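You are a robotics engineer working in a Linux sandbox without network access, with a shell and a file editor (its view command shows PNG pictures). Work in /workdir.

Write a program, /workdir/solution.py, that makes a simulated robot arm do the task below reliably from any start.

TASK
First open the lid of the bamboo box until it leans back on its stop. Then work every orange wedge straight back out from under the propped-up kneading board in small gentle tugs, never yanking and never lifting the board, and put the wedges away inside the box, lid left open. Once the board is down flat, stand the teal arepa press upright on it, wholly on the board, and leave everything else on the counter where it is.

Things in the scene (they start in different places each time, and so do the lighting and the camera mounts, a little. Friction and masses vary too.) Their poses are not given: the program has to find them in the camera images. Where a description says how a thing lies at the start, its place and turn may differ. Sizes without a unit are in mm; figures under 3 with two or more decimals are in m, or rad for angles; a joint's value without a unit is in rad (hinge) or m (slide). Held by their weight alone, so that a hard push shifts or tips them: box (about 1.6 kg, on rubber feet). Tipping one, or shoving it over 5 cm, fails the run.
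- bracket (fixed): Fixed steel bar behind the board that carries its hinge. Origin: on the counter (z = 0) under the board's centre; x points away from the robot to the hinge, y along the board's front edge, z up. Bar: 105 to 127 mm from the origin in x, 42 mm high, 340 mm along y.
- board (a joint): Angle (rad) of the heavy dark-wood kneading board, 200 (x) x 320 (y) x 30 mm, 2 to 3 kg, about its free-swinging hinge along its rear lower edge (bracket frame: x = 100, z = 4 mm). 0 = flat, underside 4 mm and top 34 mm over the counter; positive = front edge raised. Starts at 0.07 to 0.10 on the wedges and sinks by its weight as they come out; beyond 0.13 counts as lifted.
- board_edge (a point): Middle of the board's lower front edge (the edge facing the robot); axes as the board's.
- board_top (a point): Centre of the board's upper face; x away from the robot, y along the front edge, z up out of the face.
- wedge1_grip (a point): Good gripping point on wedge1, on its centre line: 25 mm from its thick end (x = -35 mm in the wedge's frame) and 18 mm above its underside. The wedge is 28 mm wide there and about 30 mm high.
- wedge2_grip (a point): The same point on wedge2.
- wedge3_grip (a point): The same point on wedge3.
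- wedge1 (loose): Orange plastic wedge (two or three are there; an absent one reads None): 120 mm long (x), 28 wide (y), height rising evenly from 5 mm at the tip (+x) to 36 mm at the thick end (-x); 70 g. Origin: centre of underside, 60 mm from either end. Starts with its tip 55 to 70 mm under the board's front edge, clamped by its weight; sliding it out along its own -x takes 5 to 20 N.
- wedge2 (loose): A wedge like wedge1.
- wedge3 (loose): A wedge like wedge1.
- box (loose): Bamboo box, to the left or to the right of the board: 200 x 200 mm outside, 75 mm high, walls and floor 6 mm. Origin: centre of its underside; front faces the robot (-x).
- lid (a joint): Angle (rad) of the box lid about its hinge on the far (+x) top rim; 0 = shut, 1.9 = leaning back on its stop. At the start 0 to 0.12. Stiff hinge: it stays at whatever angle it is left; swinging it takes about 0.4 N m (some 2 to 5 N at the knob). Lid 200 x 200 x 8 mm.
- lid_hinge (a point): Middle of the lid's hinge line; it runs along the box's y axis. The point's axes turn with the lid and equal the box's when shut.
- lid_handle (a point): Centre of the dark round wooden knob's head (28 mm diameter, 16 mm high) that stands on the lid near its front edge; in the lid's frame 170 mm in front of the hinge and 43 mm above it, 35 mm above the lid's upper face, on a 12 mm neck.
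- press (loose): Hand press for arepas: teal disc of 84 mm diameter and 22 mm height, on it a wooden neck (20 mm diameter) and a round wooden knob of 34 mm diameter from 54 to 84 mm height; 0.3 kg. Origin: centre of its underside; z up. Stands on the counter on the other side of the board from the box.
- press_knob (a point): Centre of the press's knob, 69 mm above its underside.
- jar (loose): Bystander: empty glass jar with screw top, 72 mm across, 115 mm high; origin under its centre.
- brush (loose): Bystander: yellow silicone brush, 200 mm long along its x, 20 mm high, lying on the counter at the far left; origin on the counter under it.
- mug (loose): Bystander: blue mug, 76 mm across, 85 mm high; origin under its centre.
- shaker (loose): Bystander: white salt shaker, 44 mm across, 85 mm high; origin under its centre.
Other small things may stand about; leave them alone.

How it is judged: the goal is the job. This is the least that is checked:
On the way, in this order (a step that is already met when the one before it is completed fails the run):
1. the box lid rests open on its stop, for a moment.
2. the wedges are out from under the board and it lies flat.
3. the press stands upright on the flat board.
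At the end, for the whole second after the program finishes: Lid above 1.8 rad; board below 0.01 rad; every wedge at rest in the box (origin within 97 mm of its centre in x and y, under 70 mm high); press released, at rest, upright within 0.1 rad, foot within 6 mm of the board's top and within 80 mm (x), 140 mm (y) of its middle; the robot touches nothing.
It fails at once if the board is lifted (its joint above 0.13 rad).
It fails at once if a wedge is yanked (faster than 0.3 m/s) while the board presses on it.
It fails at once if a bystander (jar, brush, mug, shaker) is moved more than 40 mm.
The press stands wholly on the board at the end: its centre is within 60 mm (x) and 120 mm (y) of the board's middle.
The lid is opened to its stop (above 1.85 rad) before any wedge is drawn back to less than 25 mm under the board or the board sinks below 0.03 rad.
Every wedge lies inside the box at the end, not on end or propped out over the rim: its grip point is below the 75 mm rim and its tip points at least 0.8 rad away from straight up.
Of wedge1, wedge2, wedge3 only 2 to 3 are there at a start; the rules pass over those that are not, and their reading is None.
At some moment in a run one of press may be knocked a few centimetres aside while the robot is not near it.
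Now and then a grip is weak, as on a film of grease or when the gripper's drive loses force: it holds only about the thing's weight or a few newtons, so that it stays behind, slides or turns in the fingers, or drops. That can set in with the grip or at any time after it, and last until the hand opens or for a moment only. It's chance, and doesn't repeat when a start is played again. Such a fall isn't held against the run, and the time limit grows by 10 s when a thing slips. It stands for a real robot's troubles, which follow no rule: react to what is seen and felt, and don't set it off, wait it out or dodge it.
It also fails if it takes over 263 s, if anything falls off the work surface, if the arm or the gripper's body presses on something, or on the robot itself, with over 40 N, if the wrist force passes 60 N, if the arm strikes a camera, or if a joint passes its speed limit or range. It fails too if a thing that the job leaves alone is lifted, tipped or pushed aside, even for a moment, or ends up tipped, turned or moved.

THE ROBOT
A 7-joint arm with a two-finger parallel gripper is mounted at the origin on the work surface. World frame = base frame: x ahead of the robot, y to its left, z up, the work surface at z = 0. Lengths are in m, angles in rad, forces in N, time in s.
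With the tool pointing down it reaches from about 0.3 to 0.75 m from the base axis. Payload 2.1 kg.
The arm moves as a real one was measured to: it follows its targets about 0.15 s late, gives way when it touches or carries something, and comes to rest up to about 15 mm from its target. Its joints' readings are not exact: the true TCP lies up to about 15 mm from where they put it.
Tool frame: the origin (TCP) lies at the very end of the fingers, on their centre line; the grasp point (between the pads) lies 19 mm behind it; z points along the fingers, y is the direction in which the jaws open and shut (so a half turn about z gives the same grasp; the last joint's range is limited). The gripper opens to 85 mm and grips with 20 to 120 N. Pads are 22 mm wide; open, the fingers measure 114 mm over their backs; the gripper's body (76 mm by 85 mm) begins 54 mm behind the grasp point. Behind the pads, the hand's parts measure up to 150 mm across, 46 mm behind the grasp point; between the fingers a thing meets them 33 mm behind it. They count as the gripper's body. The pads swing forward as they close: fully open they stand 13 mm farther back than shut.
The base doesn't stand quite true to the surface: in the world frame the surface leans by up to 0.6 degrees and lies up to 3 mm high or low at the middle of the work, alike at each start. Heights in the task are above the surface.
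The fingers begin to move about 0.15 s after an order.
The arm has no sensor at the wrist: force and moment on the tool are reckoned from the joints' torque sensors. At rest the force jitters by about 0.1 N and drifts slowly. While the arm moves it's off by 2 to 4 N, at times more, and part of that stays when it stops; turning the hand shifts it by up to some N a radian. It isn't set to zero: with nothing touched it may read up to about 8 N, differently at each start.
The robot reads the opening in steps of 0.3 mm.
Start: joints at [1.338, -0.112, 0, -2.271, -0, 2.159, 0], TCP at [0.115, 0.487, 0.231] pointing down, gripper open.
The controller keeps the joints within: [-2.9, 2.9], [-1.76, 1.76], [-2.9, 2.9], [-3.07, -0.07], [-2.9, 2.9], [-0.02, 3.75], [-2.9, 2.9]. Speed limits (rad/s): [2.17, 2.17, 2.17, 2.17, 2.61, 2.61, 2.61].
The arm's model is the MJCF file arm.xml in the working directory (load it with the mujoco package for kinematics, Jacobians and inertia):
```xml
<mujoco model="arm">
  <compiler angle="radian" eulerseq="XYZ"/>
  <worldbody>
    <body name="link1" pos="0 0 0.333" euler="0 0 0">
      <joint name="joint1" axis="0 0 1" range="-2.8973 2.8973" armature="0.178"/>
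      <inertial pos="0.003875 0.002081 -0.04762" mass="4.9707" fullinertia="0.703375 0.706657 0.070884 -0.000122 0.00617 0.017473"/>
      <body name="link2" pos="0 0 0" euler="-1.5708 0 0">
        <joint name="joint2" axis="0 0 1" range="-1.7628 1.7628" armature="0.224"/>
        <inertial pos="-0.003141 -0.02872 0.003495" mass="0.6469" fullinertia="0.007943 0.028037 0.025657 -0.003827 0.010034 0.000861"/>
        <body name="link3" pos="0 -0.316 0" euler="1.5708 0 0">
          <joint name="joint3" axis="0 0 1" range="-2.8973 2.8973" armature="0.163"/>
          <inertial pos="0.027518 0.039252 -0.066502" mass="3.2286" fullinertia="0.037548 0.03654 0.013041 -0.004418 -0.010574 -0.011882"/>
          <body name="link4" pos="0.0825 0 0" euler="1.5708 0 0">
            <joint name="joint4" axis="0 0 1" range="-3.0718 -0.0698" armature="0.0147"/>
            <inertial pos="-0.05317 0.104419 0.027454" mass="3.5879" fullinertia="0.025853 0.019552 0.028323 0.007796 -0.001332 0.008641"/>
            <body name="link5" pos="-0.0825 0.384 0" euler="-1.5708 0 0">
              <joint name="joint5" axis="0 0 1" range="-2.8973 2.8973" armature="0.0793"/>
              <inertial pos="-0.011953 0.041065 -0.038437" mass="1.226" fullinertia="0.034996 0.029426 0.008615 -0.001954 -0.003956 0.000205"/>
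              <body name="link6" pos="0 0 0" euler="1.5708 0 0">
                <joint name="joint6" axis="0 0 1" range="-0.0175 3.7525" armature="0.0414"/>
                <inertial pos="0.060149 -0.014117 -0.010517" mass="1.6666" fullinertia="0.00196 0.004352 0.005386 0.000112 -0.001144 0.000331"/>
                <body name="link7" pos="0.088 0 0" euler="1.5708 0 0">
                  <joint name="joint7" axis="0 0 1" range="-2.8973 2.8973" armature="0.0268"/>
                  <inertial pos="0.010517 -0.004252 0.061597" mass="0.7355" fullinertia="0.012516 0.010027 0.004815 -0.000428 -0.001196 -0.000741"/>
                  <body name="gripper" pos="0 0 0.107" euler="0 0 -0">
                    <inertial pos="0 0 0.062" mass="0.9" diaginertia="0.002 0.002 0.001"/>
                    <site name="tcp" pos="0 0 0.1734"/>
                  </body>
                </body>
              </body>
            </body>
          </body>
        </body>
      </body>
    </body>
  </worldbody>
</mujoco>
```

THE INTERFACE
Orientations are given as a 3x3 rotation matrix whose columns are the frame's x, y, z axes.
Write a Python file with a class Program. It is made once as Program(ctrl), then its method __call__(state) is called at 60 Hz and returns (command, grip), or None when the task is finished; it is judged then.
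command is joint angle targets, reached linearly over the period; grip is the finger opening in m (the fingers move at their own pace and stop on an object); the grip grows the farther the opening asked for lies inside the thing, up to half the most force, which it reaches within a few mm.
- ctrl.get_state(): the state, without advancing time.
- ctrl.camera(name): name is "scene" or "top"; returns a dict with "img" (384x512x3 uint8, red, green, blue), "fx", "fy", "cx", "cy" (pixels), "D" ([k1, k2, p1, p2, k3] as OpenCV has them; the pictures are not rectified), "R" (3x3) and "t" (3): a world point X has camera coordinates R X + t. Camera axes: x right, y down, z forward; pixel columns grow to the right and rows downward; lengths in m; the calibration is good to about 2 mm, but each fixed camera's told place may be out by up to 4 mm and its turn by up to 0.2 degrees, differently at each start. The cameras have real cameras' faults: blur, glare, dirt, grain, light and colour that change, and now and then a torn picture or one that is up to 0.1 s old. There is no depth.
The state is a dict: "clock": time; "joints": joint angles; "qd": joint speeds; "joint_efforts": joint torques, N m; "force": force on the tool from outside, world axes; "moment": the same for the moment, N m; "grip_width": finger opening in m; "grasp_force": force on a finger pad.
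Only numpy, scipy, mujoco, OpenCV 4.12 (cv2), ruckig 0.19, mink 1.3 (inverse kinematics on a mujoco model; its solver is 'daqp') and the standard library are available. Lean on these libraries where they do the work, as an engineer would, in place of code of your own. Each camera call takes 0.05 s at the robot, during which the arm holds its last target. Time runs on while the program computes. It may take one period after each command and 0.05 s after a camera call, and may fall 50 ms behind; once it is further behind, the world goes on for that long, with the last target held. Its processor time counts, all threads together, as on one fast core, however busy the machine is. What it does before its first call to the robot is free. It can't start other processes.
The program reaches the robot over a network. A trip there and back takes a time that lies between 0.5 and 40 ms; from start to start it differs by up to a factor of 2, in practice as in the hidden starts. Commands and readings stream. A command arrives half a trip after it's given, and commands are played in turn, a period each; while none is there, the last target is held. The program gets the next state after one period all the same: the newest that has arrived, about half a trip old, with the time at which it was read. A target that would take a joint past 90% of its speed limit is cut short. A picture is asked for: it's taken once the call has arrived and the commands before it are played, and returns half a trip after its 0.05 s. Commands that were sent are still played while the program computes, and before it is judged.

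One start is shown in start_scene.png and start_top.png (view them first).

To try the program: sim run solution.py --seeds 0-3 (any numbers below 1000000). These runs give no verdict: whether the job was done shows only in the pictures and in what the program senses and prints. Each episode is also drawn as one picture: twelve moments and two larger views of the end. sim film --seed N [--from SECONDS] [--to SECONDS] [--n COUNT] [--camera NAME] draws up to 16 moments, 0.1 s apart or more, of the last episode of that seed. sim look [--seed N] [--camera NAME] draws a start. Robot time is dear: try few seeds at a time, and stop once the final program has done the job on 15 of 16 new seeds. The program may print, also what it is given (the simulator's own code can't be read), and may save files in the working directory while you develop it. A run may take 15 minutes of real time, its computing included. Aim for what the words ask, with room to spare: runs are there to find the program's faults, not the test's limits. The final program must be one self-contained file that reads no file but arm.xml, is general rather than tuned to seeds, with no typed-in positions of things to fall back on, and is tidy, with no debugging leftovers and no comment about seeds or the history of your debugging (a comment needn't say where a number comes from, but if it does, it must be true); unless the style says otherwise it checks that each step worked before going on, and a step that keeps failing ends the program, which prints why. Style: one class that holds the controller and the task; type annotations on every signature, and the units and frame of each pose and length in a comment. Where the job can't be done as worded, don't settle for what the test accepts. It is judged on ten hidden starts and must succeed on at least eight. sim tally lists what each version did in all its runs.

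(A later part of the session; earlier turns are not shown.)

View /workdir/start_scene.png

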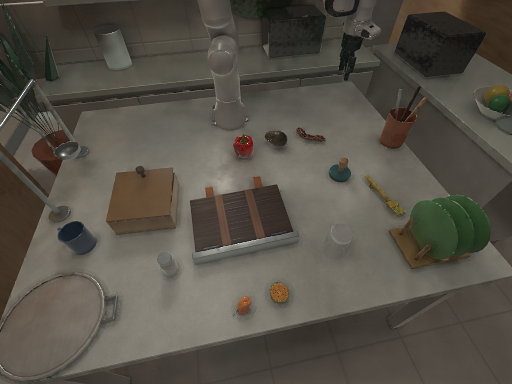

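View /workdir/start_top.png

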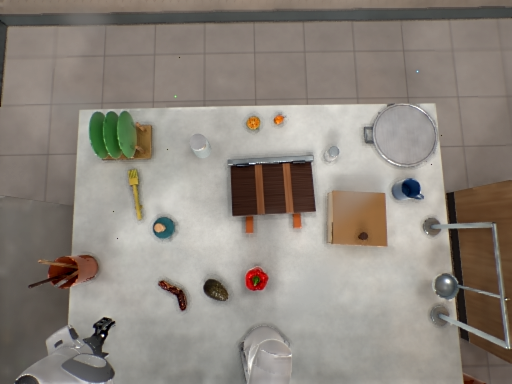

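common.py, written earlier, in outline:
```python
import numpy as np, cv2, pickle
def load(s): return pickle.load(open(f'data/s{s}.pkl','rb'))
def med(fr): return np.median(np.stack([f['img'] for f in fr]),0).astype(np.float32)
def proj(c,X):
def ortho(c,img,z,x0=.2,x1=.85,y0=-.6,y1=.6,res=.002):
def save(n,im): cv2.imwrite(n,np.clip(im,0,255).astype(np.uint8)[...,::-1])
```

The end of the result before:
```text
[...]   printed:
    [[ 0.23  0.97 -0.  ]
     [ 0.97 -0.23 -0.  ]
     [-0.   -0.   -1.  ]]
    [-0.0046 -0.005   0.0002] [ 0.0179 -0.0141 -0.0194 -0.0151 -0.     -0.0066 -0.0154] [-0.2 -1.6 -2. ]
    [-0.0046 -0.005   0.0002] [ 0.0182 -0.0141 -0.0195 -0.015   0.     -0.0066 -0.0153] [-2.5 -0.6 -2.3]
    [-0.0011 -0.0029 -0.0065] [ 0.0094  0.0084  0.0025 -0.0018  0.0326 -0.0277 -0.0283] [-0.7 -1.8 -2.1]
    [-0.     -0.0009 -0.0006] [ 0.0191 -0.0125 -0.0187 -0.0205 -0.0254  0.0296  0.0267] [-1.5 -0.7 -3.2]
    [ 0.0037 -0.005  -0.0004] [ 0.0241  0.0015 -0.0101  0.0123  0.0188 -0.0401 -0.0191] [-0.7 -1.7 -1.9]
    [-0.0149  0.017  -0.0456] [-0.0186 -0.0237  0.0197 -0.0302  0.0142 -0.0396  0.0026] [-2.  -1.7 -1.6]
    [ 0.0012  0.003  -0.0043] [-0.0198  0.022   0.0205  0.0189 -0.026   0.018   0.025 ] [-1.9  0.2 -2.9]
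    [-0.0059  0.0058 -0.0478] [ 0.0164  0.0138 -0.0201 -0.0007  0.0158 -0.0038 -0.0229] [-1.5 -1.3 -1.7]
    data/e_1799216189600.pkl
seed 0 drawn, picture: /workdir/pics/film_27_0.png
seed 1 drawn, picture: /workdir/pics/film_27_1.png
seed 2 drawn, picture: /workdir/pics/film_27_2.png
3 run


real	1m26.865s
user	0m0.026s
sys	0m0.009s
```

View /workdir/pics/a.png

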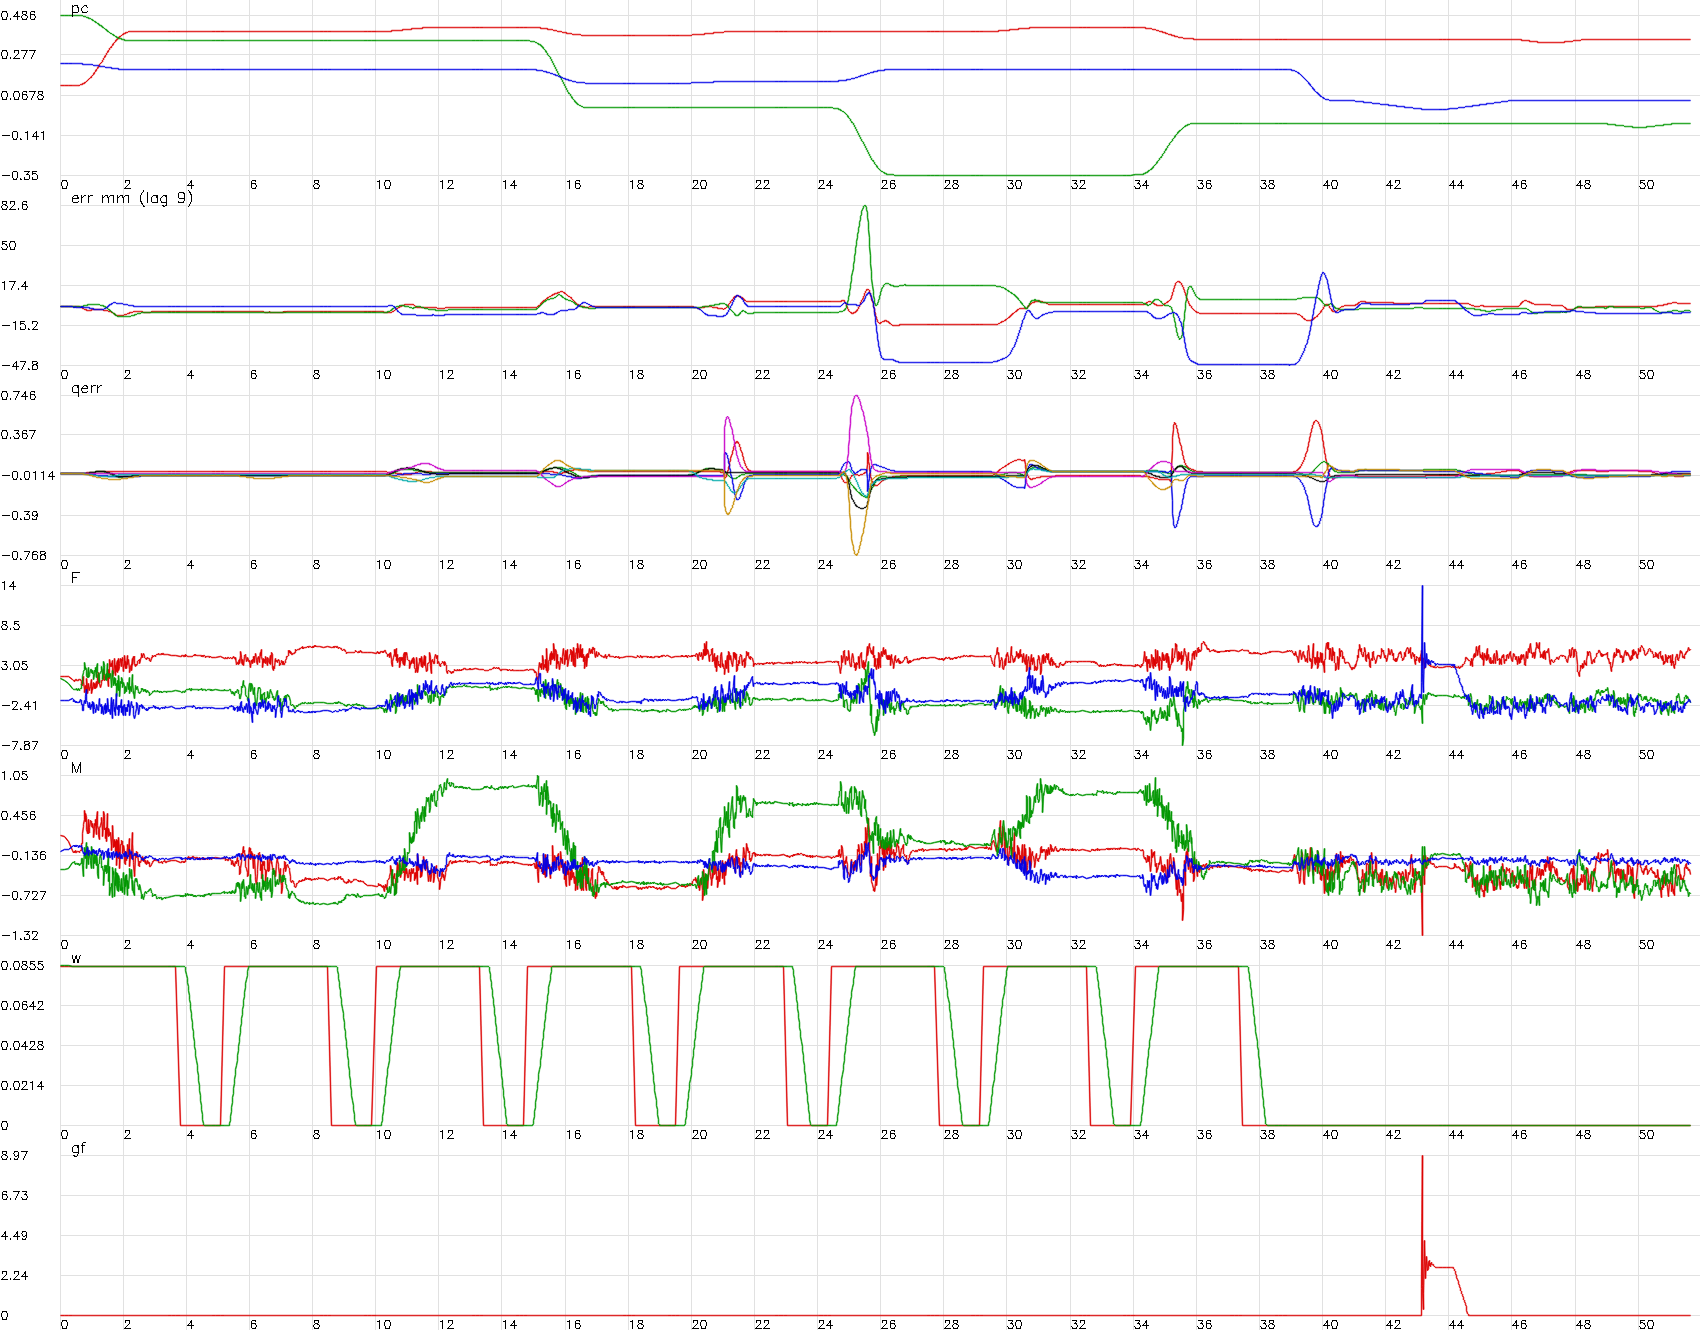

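```bash
cd /workdir; cat >> common.py <<'E'
import mujoco
_m=mujoco.MjModel.from_xml_path('arm.xml'); _d=mujoco.MjData(_m)
def fk(q):
    _d.qpos[:]=q; mujoco.mj_kinematics(_m,_d); return _d.site_xpos[0].copy(), _d.site_xmat[0].reshape(3,3).copy()
def jac(q):
    fk(q); mujoco.mj_comPos(_m,_d); J=np.zeros((6,7)); mujoco.mj_jacSite(_m,_d,J[:3],J[3:],0); return J
np.set_printoptions(suppress=True,linewidth=200,precision=4)
E
python - <<'E'
from common import *
rows=[]
for s in (0,1):
  L,P=pickle.load(open(f'data/e{s}.pkl','rb'))
  for k in ('scene','top'):
   for par in (1,0):
    r=[]
    if k=='top' and par==0: continue
    for d,st in P[1:17][1-par::2]:
        p,R=fk(st['joints']); uv=proj(d[k][0],p)
        if s==0 and k=='top': print(st['joints'])
        M=np.array([[2.2,0,110-2.2*uv[0]],[0,2.2,(160 if k=='scene' else 110)-2.2*uv[1]]])
        im=cv2.warpAffine(med(d[k]),M,(220,220),flags=cv2.INTER_CUBIC); cv2.circle(im,(110,160 if k=='scene' else 110),2,(0,255,0),-1); r.append(im)
    rows.append(np.hstack(r))
save('pics/a.png',np.vstack(rows))
for s in range(3):
  L,P=pickle.load(open(f'data/e{s}.pkl','rb')); print(fk(P[-1][1]['joints'])[0],P[-1][1]['force'])
# impedance fit: K dq = friction when moving slowly
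g=lambda k:np.array([l[k] for l in L])
a=g('clock')>40
plot('pics/b.png',g('clock')[a],[(n,np.c_[g('pc')[a,i],g('pm')[a,i]]) for i,n in enumerate('xyz')]+[('qerr',(g('qc')-g('joints'))[a].clip(-.05,.05)),('F',g('force')[a])])
E
```

View /workdir/pics/a.png

View /workdir/pics/b.png

```text
[ 0.7381  0.0035 -0.0208 -2.2193 -0.      2.2152  0.2034]
[ 0.737   0.0035 -0.0196 -2.2193 -0.      2.2153  0.7035]
[ 0.6637 -0.1258  0.0037 -2.5677 -1.3594  2.8841  1.6358]
[ 0.0219 -0.3039 -0.0218 -2.7809 -0.0268  2.4986  0.0277]
[-0.705  -0.3581  0.4222 -3.0595 -0.9924  3.4609  0.7779]
[-0.3207  0.2386 -0.4795 -2.0368 -2.8832  3.7129  2.1966]
[-1.0983  0.121   0.0296 -2.3289 -1.8887  3.6458  1.2854]
[-1.2582 -0.1351  0.9446 -2.428  -2.8815  3.7487  2.6286]
[ 0.3624 -0.0814 -0.0008] [ 2.8178 -1.269   3.1065]
[ 0.3624 -0.0814 -0.0008] [-3.992  -1.153   4.4226]
[ 0.3624 -0.0814 -0.0008] [-1.1688 -0.7943  4.5414]
```

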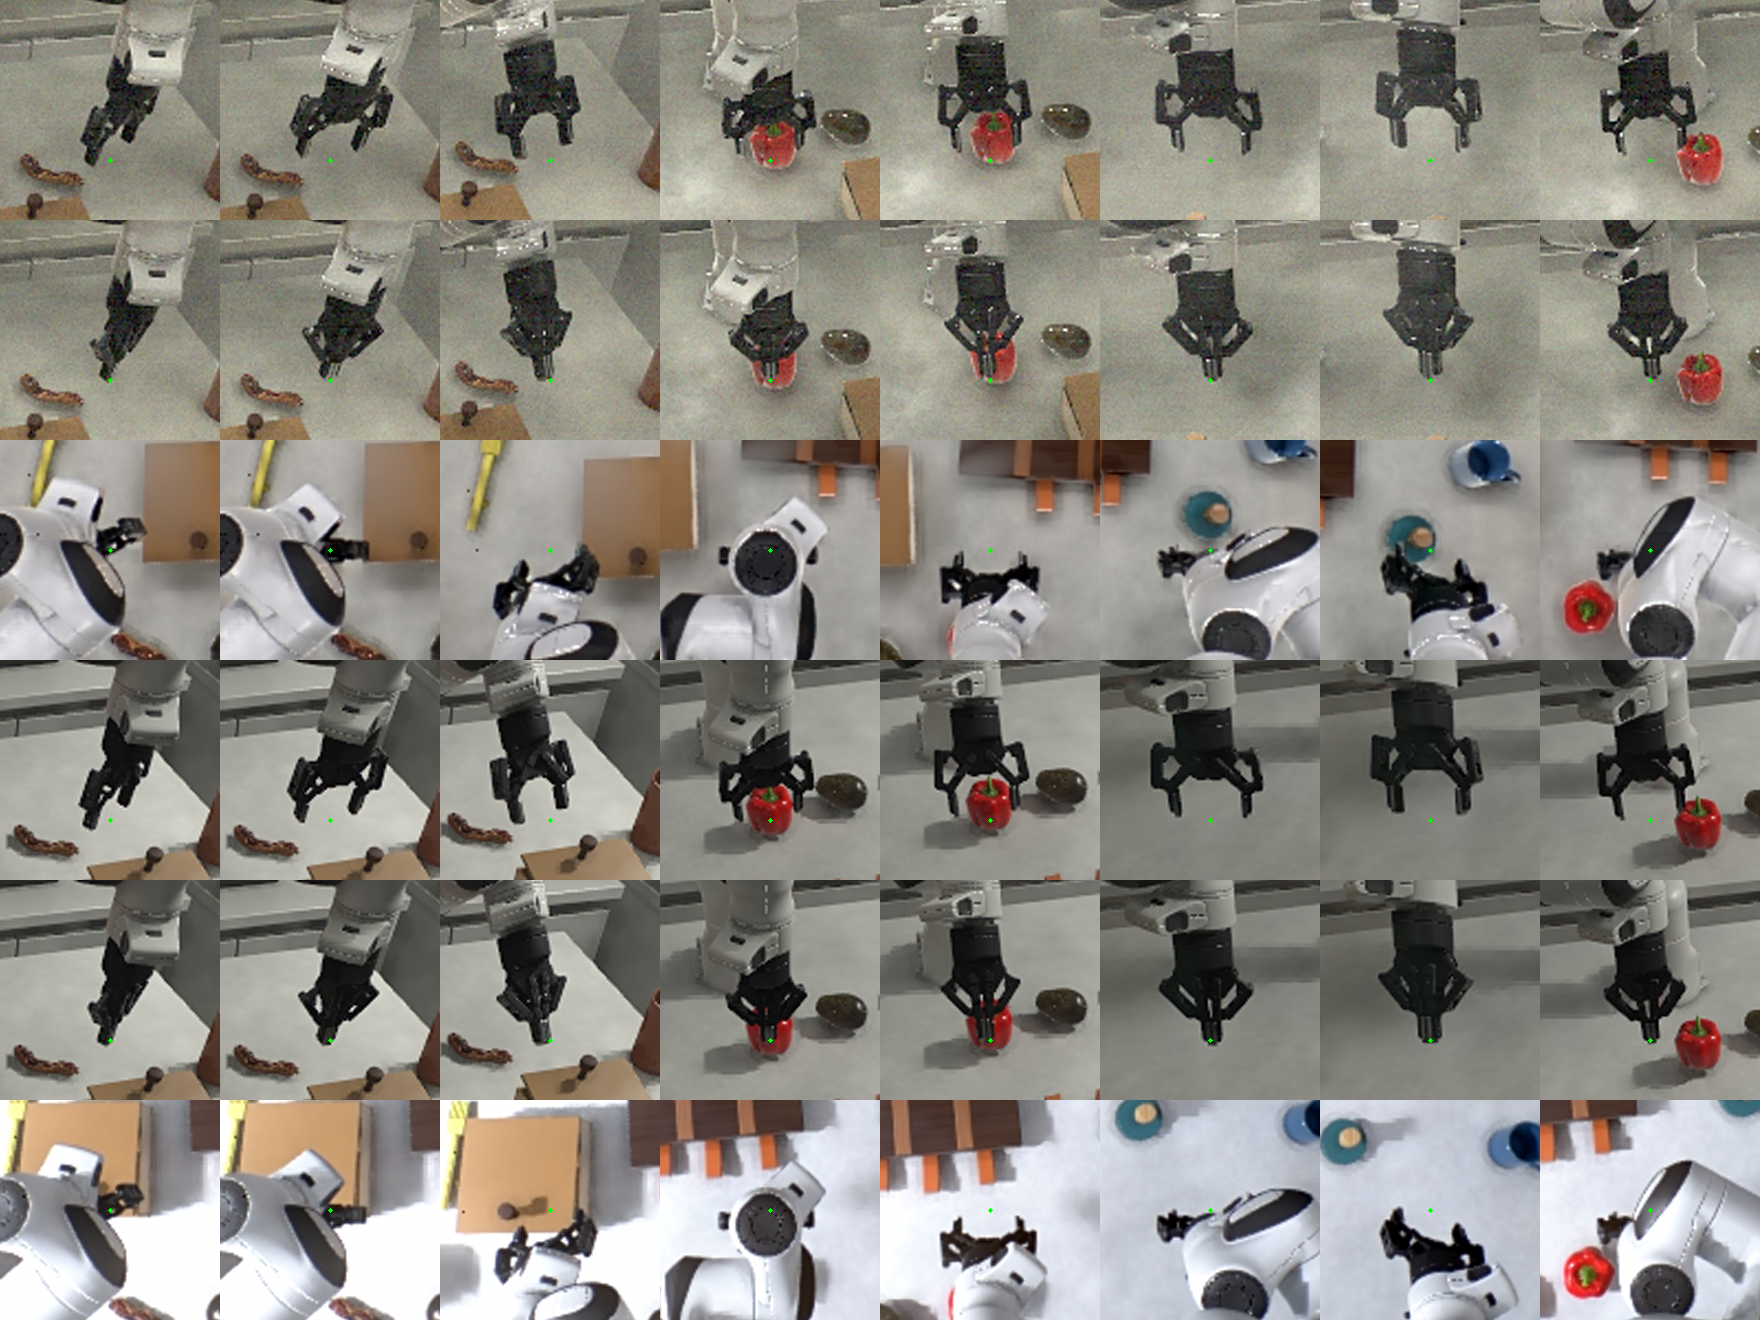

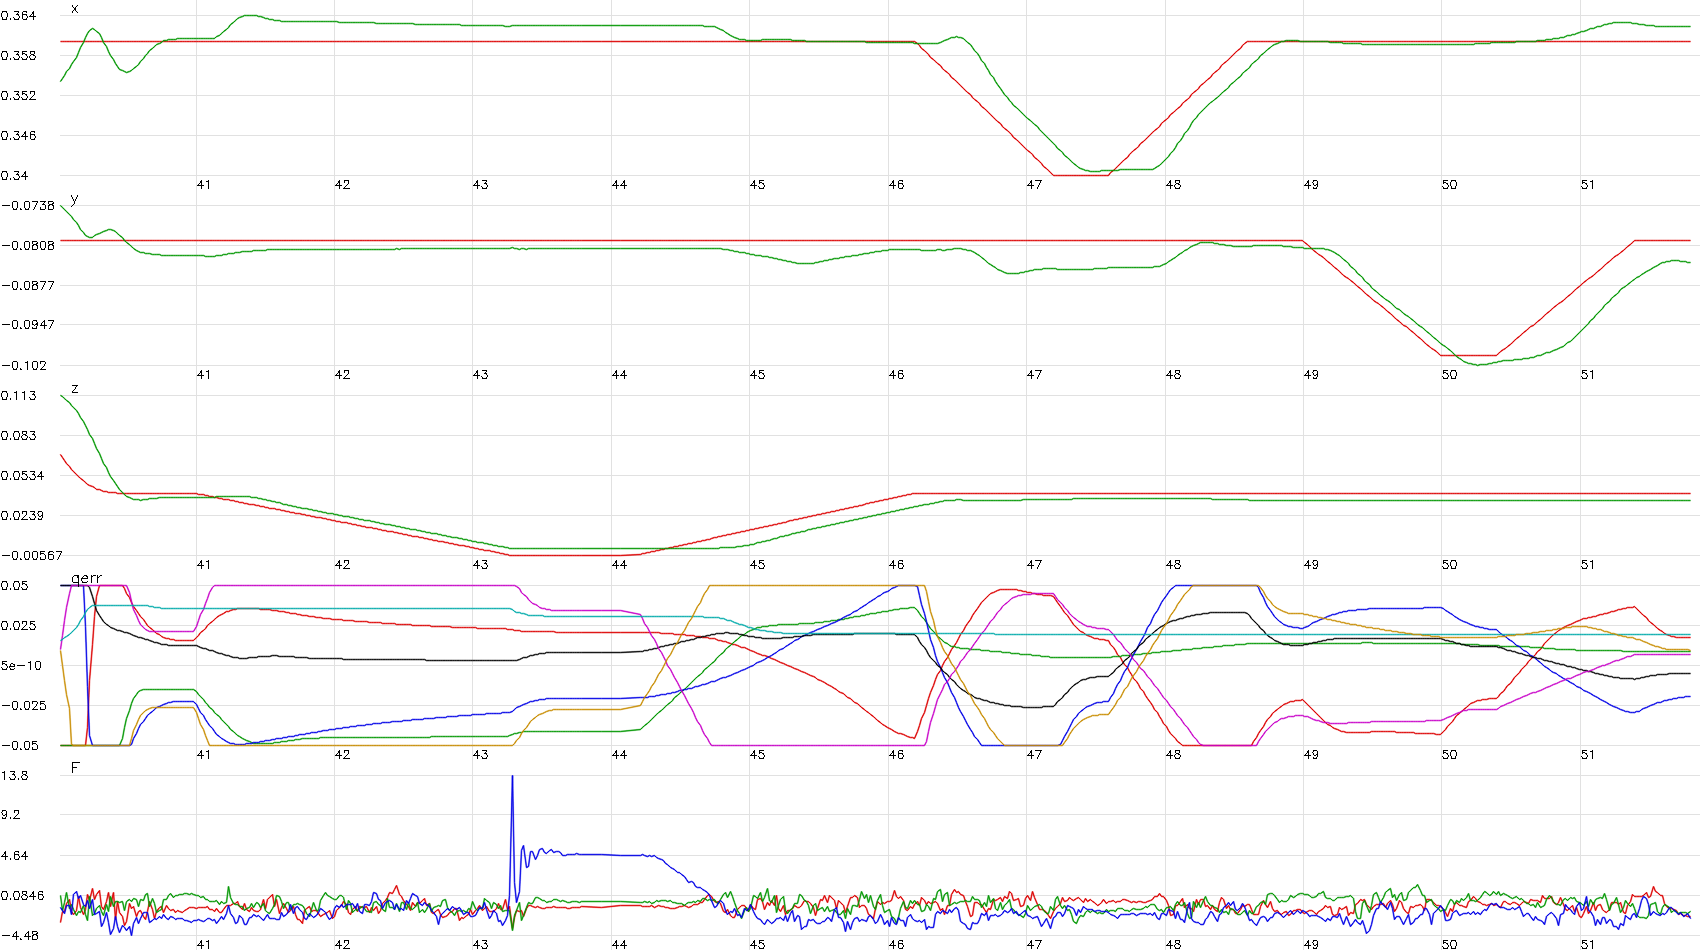

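```bash
cd /workdir; python - <<'E'
from common import *
r=[]
for s in (3,16):
    d=load(s)
    r.append(np.hstack([cv2.resize(med(d['scene'])[125:255,170:380],None,fx=4.4,fy=4.4,interpolation=cv2.INTER_CUBIC),cv2.resize(med(d['top'])[140:270,120:330],None,fx=4.4,fy=4.4,interpolation=cv2.INTER_CUBIC)]))
save('pics/a.png',np.vstack(r))
d=load(3); o=ortho(d['top'][0],med(d['top']),.043,.56,.62,-.28,.1,.001).mean(0)[:,0]; g=np.abs(np.gradient(o))
print([(round(.1-i*.001,3),round(float(g[i]),1)) for i in range(1,len(g)-1) if g[i]>3 and g[i]==g[max(0,i-5):i+6].max()])
E
```

View /workdir/pics/a.png

```text
[(0.083, 3.9), (0.07, 14.4), (-0.026, 8.0), (-0.054, 6.0), (-0.136, 8.3), (-0.163, 8.2), (-0.248, 12.8)]
```

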